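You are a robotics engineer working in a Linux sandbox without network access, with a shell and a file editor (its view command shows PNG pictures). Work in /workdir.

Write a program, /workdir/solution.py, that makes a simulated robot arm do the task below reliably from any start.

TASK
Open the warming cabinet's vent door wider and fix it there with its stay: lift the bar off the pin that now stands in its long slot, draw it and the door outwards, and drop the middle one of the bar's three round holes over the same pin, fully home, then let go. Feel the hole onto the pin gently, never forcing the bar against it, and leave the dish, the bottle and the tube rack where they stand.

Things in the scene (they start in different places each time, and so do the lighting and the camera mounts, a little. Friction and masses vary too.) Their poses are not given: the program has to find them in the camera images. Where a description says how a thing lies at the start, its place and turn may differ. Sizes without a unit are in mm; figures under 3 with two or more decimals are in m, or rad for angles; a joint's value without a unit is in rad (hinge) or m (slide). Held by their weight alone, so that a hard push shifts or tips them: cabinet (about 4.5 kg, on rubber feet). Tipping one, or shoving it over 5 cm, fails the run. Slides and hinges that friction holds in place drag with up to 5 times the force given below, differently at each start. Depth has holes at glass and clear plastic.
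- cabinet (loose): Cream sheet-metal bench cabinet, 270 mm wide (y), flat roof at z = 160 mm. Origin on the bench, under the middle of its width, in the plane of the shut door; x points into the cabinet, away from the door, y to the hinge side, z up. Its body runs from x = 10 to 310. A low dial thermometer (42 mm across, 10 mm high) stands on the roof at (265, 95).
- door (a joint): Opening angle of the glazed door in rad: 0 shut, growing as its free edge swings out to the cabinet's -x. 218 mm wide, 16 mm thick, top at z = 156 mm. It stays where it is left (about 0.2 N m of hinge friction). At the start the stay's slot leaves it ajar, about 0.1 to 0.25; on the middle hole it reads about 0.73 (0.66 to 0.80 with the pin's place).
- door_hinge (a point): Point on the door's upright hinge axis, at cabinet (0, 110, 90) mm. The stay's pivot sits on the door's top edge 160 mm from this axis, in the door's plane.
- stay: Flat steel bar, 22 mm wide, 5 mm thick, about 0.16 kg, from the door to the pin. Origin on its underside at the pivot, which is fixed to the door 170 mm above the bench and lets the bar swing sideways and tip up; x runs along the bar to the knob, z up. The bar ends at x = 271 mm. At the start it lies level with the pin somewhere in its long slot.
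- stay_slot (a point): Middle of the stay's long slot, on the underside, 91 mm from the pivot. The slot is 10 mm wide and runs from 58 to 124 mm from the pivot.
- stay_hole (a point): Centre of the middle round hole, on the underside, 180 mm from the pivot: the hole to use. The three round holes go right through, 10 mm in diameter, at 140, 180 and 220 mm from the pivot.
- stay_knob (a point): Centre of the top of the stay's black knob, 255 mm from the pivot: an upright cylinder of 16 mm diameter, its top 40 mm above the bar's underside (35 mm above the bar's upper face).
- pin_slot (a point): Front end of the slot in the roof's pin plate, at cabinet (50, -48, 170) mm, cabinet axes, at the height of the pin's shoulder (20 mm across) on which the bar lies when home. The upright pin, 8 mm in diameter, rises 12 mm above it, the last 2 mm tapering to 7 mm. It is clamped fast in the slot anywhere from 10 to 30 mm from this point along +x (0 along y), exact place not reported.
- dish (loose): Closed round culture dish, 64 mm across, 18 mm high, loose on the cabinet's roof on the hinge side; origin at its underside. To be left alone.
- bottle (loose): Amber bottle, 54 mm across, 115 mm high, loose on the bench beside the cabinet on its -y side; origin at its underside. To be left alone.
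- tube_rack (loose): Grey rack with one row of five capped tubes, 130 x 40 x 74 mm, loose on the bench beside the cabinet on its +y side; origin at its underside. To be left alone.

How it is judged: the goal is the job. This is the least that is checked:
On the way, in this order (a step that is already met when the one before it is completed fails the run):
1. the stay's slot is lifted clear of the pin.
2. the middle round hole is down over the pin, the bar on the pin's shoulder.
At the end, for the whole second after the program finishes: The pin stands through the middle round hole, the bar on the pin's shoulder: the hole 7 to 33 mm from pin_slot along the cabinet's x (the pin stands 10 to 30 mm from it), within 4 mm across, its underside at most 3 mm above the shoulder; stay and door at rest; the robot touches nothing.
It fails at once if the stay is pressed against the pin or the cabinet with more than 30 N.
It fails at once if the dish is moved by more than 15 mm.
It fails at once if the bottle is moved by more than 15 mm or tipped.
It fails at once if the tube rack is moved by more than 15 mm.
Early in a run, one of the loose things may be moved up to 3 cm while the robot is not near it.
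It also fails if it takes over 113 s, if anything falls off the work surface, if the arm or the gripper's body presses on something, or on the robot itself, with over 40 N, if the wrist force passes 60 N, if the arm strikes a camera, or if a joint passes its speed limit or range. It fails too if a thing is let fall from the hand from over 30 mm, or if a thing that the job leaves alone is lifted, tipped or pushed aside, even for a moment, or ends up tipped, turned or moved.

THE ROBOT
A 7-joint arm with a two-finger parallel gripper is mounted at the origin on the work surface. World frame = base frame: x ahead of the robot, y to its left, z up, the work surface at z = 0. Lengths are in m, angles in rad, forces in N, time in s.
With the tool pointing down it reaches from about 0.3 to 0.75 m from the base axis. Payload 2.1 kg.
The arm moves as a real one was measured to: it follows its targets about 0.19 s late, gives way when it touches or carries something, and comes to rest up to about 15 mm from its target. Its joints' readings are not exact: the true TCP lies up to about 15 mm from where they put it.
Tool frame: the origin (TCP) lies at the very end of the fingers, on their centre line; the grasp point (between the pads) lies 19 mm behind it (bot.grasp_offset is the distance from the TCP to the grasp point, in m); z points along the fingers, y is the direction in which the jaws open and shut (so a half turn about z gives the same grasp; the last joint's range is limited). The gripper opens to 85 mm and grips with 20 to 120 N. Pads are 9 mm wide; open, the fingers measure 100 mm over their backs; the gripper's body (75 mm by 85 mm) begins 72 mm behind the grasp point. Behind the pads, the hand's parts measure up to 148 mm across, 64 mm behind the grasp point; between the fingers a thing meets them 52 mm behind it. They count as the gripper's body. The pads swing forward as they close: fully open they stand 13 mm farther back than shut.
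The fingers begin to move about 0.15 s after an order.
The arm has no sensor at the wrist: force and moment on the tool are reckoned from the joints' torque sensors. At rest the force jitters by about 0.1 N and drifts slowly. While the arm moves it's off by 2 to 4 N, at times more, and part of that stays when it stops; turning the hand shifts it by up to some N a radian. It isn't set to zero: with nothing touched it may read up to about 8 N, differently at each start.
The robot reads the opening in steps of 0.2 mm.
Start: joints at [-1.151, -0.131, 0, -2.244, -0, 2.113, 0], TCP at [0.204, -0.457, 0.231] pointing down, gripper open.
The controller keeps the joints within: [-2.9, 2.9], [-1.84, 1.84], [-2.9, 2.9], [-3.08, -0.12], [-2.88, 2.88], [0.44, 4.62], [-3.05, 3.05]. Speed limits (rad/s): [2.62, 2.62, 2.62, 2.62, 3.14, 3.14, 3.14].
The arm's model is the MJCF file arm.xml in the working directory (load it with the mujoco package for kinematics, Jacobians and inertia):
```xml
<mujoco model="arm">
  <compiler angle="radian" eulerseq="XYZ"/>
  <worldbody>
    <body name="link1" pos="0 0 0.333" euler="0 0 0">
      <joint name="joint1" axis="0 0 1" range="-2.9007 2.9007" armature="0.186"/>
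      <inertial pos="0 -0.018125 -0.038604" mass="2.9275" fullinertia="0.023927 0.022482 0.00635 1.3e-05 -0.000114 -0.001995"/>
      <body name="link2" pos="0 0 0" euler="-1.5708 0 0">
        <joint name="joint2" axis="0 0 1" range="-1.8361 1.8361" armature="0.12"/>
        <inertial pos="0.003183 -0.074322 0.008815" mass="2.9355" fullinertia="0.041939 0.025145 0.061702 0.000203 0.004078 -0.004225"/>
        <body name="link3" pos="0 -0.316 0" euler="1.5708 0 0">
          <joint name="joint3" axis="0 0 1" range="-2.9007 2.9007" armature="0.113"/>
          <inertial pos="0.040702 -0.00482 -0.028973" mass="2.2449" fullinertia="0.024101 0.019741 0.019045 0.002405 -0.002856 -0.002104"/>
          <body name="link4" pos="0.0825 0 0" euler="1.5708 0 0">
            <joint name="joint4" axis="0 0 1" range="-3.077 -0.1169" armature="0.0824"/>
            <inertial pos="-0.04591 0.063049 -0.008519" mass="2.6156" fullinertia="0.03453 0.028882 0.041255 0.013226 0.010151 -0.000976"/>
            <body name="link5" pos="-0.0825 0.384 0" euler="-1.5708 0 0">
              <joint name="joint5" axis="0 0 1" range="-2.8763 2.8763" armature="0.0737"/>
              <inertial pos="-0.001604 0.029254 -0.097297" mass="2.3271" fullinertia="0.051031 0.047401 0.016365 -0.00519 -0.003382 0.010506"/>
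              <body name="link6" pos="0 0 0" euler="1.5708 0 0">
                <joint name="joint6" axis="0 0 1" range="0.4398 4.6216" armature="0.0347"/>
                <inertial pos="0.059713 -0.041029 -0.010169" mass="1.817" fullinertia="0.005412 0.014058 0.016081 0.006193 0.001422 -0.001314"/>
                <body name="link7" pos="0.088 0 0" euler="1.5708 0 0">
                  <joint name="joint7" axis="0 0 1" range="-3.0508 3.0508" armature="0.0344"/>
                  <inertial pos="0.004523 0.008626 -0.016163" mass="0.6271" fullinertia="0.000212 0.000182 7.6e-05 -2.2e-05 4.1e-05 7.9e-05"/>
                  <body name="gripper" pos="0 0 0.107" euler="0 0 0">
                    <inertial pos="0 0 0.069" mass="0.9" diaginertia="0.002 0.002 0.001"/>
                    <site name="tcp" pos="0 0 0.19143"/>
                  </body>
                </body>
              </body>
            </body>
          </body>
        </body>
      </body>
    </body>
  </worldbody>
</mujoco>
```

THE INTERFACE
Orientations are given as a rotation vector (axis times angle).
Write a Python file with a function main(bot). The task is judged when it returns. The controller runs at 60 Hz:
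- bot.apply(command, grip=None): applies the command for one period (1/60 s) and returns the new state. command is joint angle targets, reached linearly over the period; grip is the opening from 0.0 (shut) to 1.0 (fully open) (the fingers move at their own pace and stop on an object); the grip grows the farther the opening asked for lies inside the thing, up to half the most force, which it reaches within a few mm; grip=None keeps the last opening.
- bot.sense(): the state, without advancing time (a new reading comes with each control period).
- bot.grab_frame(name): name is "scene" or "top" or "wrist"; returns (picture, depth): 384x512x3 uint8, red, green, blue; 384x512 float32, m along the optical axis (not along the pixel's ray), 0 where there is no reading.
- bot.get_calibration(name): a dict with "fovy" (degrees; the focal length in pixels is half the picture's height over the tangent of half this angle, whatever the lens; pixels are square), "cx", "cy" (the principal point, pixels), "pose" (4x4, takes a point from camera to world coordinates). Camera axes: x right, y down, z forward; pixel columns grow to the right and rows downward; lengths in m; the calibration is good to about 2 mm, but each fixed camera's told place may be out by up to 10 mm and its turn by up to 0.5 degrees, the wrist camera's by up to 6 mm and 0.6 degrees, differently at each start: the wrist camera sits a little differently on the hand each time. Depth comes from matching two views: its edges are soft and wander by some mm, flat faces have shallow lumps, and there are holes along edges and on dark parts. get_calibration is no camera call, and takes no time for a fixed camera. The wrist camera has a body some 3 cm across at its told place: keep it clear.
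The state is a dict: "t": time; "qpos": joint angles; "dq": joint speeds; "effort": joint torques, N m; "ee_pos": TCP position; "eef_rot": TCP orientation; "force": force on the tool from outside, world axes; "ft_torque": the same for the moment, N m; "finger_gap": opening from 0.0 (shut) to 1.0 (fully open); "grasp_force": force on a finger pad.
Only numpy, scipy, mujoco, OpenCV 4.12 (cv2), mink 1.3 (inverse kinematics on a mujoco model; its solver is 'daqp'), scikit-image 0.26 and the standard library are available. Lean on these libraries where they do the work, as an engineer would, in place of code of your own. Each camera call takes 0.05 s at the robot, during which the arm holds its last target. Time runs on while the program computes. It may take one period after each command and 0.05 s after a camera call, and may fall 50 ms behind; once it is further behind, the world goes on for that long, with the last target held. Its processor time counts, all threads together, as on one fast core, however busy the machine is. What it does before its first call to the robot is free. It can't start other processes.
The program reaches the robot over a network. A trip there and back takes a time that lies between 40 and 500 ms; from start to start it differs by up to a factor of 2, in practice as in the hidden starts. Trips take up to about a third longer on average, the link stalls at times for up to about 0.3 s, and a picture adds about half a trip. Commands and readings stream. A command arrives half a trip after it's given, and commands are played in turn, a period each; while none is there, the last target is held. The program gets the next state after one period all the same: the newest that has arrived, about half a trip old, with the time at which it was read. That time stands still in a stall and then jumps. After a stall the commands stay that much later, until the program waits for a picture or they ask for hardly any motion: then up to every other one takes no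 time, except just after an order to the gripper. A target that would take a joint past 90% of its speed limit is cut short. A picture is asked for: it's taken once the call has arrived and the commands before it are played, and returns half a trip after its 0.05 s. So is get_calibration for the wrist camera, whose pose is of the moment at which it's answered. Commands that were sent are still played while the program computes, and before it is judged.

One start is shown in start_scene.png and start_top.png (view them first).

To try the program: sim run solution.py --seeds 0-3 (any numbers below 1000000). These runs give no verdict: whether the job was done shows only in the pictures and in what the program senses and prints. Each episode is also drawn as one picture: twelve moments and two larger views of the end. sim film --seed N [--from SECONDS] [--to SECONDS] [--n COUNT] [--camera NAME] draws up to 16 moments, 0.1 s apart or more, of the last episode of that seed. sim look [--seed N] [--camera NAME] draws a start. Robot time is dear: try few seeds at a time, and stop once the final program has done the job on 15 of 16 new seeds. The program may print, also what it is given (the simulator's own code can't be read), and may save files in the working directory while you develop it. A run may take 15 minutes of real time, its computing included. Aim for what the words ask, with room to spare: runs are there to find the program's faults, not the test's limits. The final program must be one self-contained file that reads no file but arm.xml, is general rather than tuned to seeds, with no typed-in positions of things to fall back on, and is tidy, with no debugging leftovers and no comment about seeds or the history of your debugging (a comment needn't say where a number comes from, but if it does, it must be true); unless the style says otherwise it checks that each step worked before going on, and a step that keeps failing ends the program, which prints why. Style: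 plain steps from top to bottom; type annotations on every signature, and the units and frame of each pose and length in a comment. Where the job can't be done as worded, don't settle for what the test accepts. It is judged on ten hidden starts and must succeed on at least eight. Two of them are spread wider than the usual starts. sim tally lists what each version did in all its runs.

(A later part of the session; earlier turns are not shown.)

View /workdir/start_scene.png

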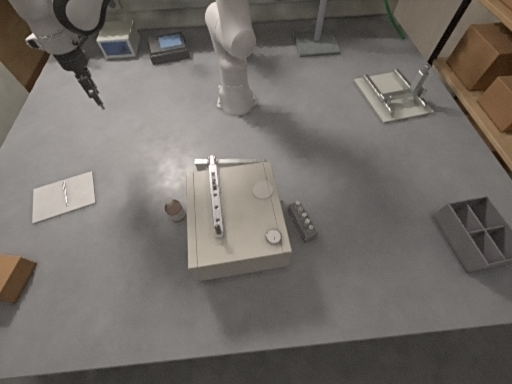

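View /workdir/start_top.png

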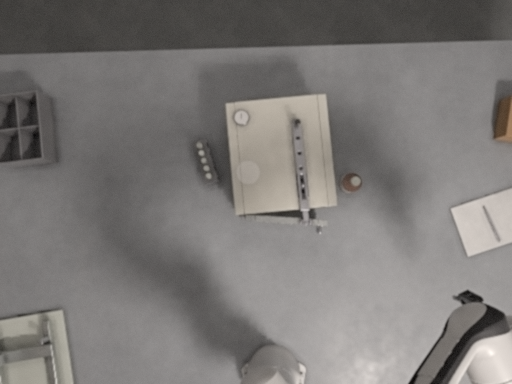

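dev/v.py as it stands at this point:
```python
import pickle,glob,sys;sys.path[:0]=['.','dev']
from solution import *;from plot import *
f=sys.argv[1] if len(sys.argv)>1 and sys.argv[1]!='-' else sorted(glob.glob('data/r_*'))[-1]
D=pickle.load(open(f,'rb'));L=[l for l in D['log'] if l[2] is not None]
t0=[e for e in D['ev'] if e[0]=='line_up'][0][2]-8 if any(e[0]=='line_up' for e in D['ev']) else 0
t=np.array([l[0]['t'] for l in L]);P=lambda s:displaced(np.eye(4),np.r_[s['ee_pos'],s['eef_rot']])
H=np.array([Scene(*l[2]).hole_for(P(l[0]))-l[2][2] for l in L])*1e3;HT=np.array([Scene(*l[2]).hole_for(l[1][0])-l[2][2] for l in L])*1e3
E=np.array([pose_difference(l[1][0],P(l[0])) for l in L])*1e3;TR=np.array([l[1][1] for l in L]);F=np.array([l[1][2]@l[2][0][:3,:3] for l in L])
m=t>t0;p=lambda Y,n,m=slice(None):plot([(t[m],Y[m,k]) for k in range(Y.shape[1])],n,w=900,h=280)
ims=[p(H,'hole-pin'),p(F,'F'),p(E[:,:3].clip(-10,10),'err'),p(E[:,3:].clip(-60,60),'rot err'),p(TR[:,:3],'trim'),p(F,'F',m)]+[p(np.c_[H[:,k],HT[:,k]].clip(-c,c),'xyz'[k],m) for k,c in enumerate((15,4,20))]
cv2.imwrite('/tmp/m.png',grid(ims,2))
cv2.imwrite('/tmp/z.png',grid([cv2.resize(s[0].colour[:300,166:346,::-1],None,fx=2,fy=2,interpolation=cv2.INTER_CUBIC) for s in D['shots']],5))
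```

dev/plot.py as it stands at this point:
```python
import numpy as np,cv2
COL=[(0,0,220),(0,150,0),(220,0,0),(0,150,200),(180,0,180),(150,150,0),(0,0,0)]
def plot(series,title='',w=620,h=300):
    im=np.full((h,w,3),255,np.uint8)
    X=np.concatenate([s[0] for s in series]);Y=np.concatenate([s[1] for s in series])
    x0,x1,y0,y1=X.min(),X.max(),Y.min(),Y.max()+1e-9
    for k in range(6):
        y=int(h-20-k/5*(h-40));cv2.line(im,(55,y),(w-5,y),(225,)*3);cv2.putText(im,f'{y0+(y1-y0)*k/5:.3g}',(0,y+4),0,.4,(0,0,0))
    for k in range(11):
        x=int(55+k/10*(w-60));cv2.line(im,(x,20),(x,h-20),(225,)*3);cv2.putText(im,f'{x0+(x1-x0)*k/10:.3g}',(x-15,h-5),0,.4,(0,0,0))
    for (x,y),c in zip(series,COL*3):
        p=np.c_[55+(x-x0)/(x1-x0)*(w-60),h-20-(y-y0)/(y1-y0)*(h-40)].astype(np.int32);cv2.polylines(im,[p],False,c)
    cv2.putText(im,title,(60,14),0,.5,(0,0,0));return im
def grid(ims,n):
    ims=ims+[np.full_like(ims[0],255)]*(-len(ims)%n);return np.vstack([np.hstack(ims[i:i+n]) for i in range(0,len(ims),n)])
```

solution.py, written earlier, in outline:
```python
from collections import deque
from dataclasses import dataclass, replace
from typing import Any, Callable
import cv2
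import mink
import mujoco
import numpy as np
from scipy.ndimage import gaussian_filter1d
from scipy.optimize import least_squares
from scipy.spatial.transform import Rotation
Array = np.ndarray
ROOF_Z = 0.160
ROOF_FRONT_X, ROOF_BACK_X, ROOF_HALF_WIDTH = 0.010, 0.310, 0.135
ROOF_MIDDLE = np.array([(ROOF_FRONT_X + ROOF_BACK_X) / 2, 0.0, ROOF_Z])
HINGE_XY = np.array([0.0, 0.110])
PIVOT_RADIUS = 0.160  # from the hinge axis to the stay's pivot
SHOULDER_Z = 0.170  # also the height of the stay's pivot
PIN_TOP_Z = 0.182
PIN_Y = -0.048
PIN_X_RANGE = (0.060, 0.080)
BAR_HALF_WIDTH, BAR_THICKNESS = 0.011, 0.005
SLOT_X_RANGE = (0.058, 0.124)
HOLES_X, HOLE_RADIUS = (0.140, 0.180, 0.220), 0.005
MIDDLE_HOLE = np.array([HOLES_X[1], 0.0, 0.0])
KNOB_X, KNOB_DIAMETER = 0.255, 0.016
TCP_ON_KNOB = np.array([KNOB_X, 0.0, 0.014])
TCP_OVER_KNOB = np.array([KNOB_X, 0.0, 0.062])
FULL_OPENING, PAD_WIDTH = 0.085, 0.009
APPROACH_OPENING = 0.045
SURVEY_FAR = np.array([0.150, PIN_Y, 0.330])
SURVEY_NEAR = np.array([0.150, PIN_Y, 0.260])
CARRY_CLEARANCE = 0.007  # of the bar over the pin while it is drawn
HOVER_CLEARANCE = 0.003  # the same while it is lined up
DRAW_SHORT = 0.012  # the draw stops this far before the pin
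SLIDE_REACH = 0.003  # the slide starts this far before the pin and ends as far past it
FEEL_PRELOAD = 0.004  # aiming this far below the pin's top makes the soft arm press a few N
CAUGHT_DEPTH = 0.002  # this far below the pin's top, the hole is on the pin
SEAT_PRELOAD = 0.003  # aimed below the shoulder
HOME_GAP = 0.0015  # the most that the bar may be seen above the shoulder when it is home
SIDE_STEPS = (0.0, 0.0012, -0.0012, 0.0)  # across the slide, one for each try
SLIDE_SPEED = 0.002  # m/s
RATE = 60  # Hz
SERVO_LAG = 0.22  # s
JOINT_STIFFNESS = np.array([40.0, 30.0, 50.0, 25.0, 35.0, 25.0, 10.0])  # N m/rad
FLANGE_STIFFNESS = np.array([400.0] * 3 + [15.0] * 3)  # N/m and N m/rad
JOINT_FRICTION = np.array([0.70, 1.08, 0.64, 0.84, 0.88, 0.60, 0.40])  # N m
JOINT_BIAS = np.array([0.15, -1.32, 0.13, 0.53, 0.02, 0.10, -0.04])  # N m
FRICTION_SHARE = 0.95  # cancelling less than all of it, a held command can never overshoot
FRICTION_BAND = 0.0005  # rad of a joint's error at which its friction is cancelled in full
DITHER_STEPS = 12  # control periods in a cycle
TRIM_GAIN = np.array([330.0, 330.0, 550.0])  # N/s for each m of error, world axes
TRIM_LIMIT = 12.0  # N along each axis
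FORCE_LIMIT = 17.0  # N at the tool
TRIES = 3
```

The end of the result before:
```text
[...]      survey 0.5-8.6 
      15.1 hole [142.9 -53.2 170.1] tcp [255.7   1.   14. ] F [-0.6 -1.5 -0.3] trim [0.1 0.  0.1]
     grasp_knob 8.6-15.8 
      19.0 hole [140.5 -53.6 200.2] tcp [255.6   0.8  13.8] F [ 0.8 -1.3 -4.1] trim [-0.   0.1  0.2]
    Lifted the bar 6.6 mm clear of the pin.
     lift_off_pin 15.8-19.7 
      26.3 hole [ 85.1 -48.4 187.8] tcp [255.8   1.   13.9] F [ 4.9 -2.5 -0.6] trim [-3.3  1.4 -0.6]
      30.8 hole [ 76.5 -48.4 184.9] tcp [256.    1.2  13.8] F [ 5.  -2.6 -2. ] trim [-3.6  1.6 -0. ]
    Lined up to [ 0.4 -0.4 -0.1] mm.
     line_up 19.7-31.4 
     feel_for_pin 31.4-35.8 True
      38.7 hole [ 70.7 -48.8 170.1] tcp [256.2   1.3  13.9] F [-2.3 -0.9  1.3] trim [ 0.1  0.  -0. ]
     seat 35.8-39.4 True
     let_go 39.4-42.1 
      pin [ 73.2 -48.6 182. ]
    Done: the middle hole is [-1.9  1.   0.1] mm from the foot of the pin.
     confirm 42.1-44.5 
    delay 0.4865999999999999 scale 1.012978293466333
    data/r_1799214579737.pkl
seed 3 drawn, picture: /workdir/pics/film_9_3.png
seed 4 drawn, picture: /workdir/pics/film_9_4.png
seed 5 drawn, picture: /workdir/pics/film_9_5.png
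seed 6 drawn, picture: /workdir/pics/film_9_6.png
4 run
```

```bash
cd /workdir; python dev/v.py data/r_1799214583042.pkl
```

View /tmp/m.png

View /tmp/z.png

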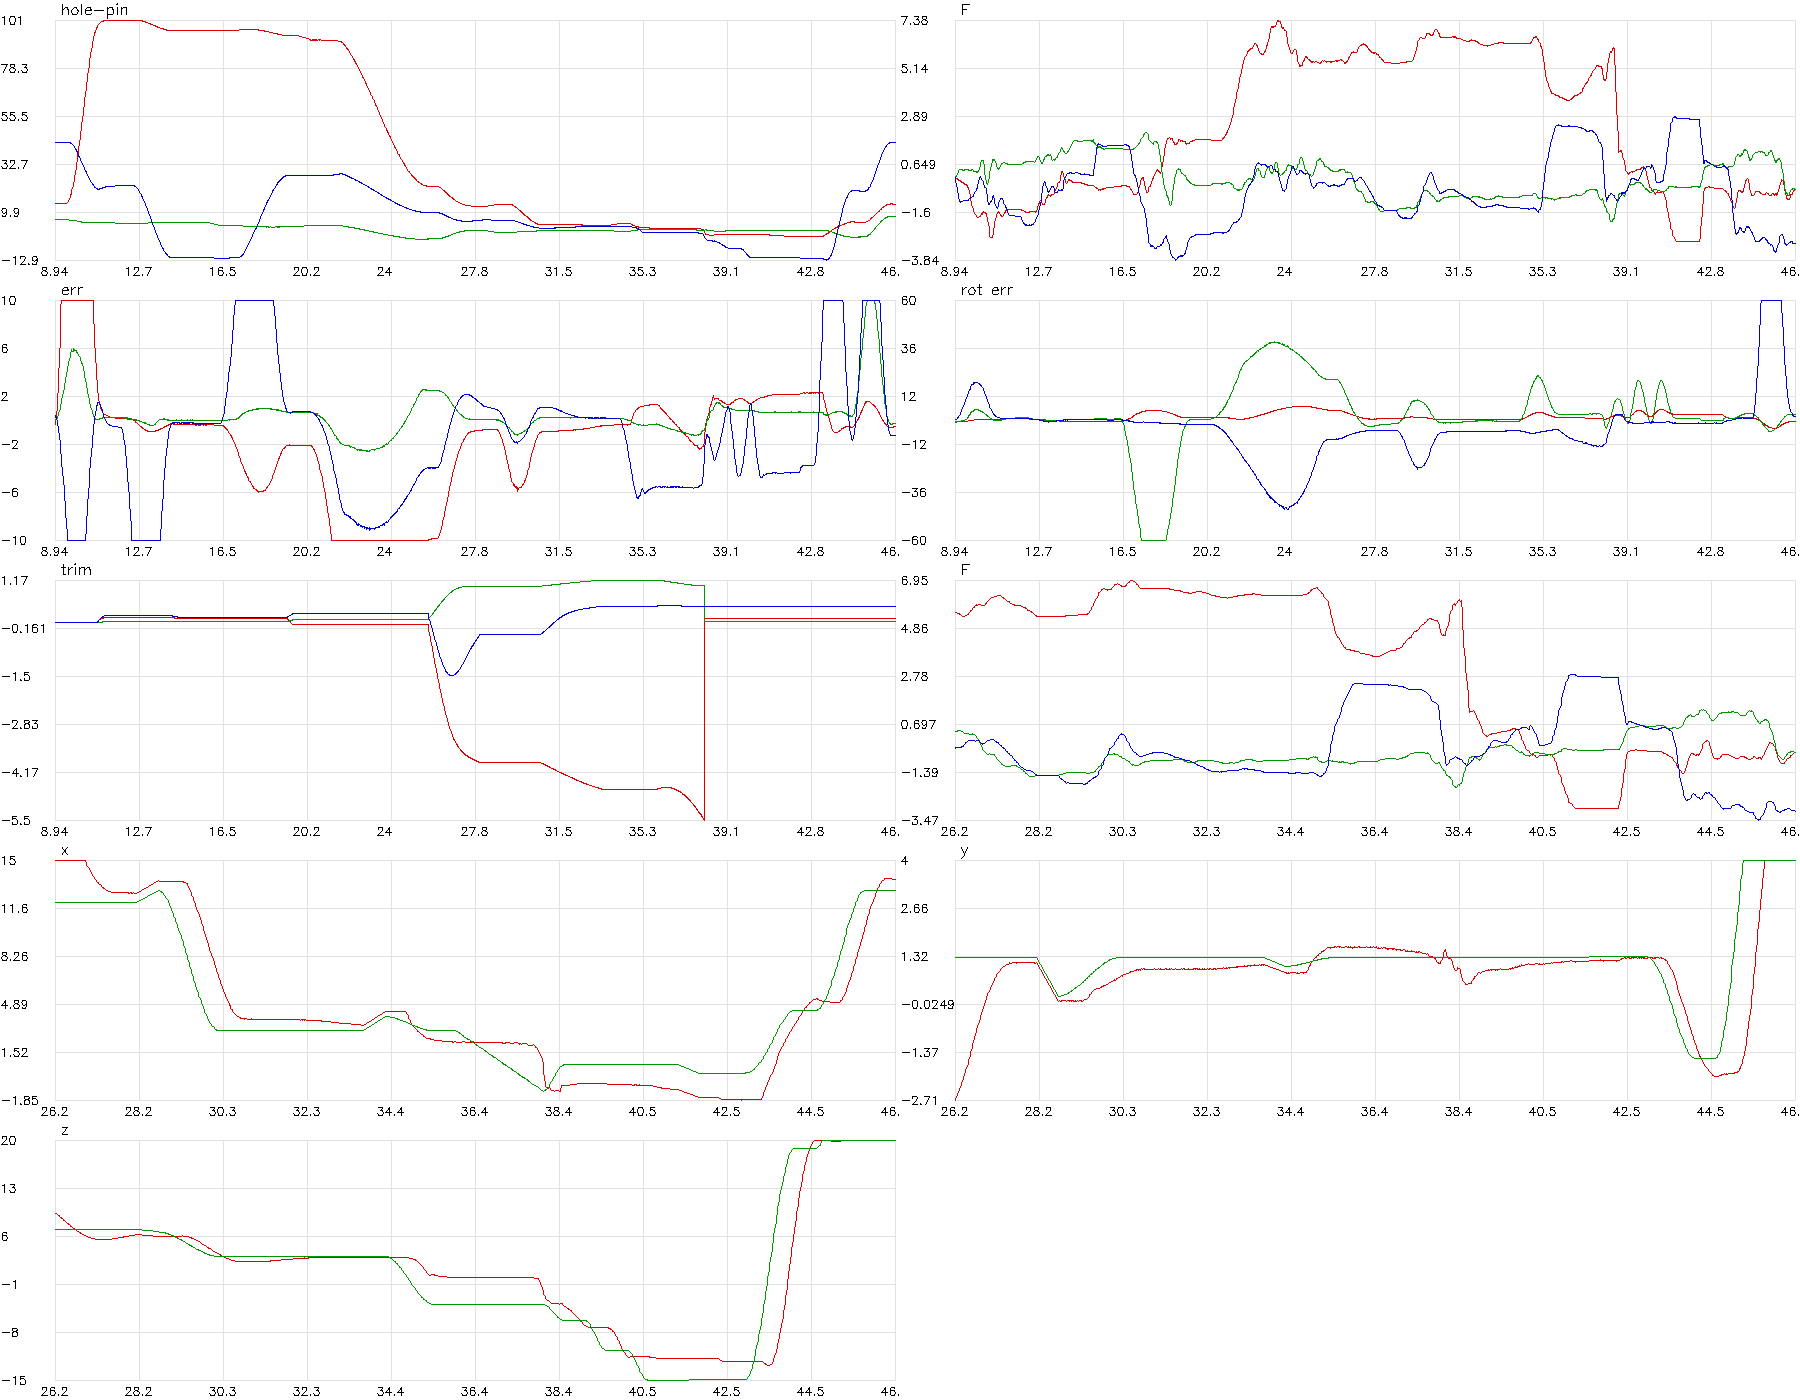

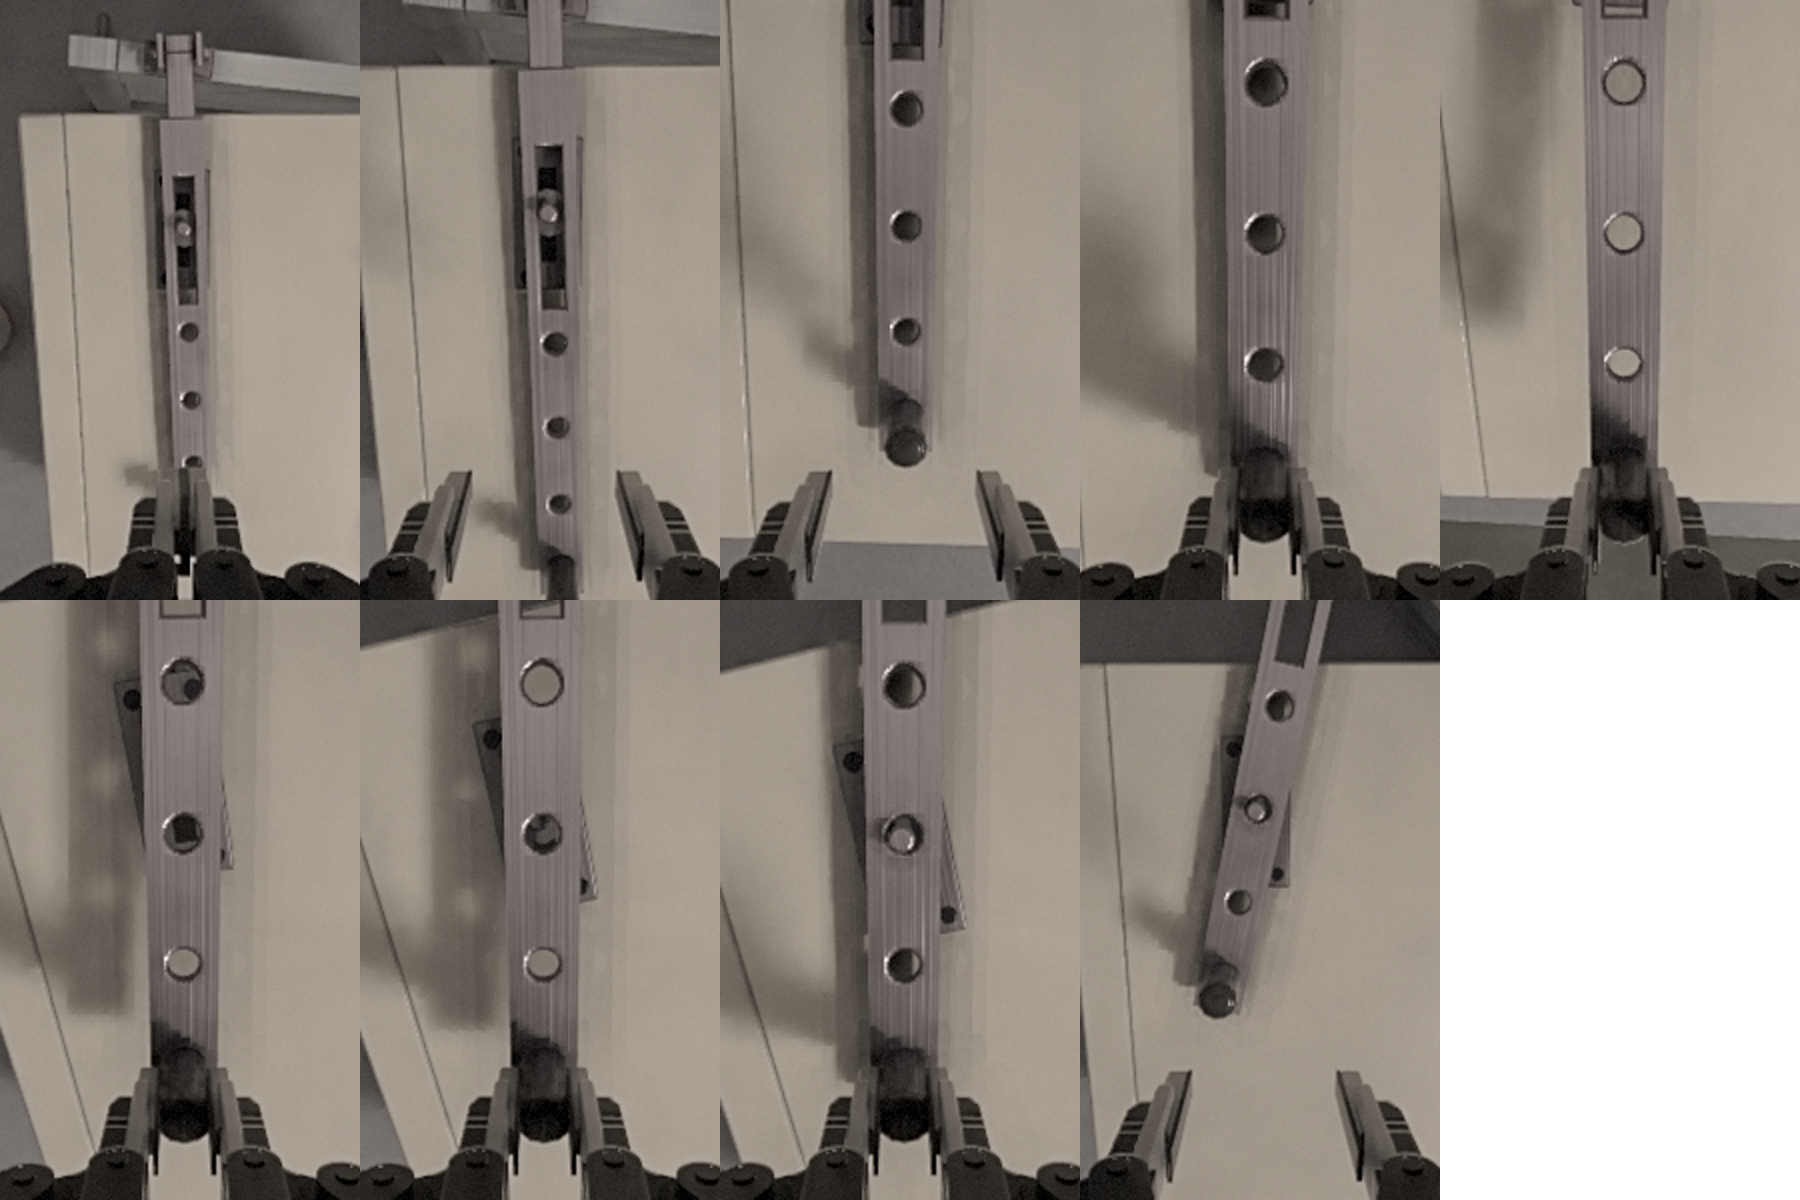

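```bash
cd /workdir; cat > dev/a6.py <<'E'
import pickle,glob,sys;sys.path[:0]=['.','dev']
from solution import *;from plot import *
import solution as S
np.set_printoptions(precision=1,suppress=True,linewidth=160)
ls=S.least_squares;cnt=[]
def w(*a,**k):
    r=ls(*a,**k);cnt.append((int((abs(r.fun[:-4])<2).sum()),len(r.fun)-4));return r
S.least_squares=w
ims=[]
for f in sys.argv[1:]:
    D=pickle.load(open(f,'rb'));print(f)
    for v,g,c,st in D['shots']:fit_cabinet(v,g)
    print(' roof',cnt[1::2],min(a/b for a,b in cnt));cnt.clear()
    for k in(0,1,-3,-2,-1):
        v,g,c,st=D['shots'][k];pin=D['log'][-1][2][2]
        X,Y=np.meshgrid(np.arange(-.012,.012,.0001)+pin[0],np.arange(.012,-.012,-.0001)+PIN_Y)
        a=np.nan_to_num(v.sample(v.colour,to_parent(c,np.dstack([X,Y,X*0+PIN_TOP_Z])))).astype(np.uint8)[...,::-1];a=cv2.normalize(a,None,0,255,cv2.NORM_MINMAX)
        for t in np.linspace(0,6.28,17):cv2.circle(a,(int(120+35*np.cos(t)),int(120+35*np.sin(t))),1,(0,0,255),-1)
        ims.append(a)
    L=D['log'];g=np.array([l[0]['finger_gap'] for l in L]);t=np.array([l[0]['t'] for l in L])
    e=[e for e in D['ev'] if e[0]=='grasp_knob'][0];m=(t>e[2]-2.5)&(t<e[2]);print(' gap',g[m][::8]*85, 'reach',max(np.hypot(*l[0]['ee_pos'][:2]) for l in L).round(3),'q4',max(l[0]['qpos'][3] for l in L).round(2))
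cv2.imwrite('/tmp/m.png',grid(ims,5))
E
python dev/a6.py $(ls data/r_* | tail -4)
```

View /tmp/m.png

```text
data/r_1799214579737.pkl
 roof [(186, 209), (155, 214), (117, 148), (63, 80), (119, 135), (91, 108), (93, 109), (62, 74), (164, 213)] 0.6451612903225806
 gap [45.  45.  45.  45.  45.  45.  45.  45.  45.  41.4 21.7 13.  13.  13.  13.  13. ] reach 0.709 q4 -1.38
data/r_1799214583042.pkl
 roof [(181, 207), (162, 209), (146, 151), (91, 93), (134, 137), (96, 111), (91, 112), (63, 76), (170, 211)] 0.7372262773722628
 gap [45.  45.  45.  45.  45.  45.  45.  45.  45.  34.1 14.6 13.  13.  13.  13. ] reach 0.732 q4 -1.23
data/r_1799214585920.pkl
 roof [(185, 195), (168, 183), (133, 145), (76, 84), (127, 135), (95, 109), (93, 111), (61, 75), (170, 183)] 0.7037037037037037
 gap [45.  45.  45.  45.  45.  45.  45.  45.  45.  32.9 13.4 13.4 13.4 13.4 13.4] reach 0.678 q4 -1.56
data/r_1799214586242.pkl
 roof [(169, 194), (153, 181), (140, 148), (82, 90), (127, 135), (96, 104), (95, 106), (64, 70), (171, 181)] 0.7388059701492538
 gap [45.  45.  45.  45.  45.  45.  45.  45.  27.9 13.  13.  13.  13.  13. ] reach 0.733 q4 -1.22
```

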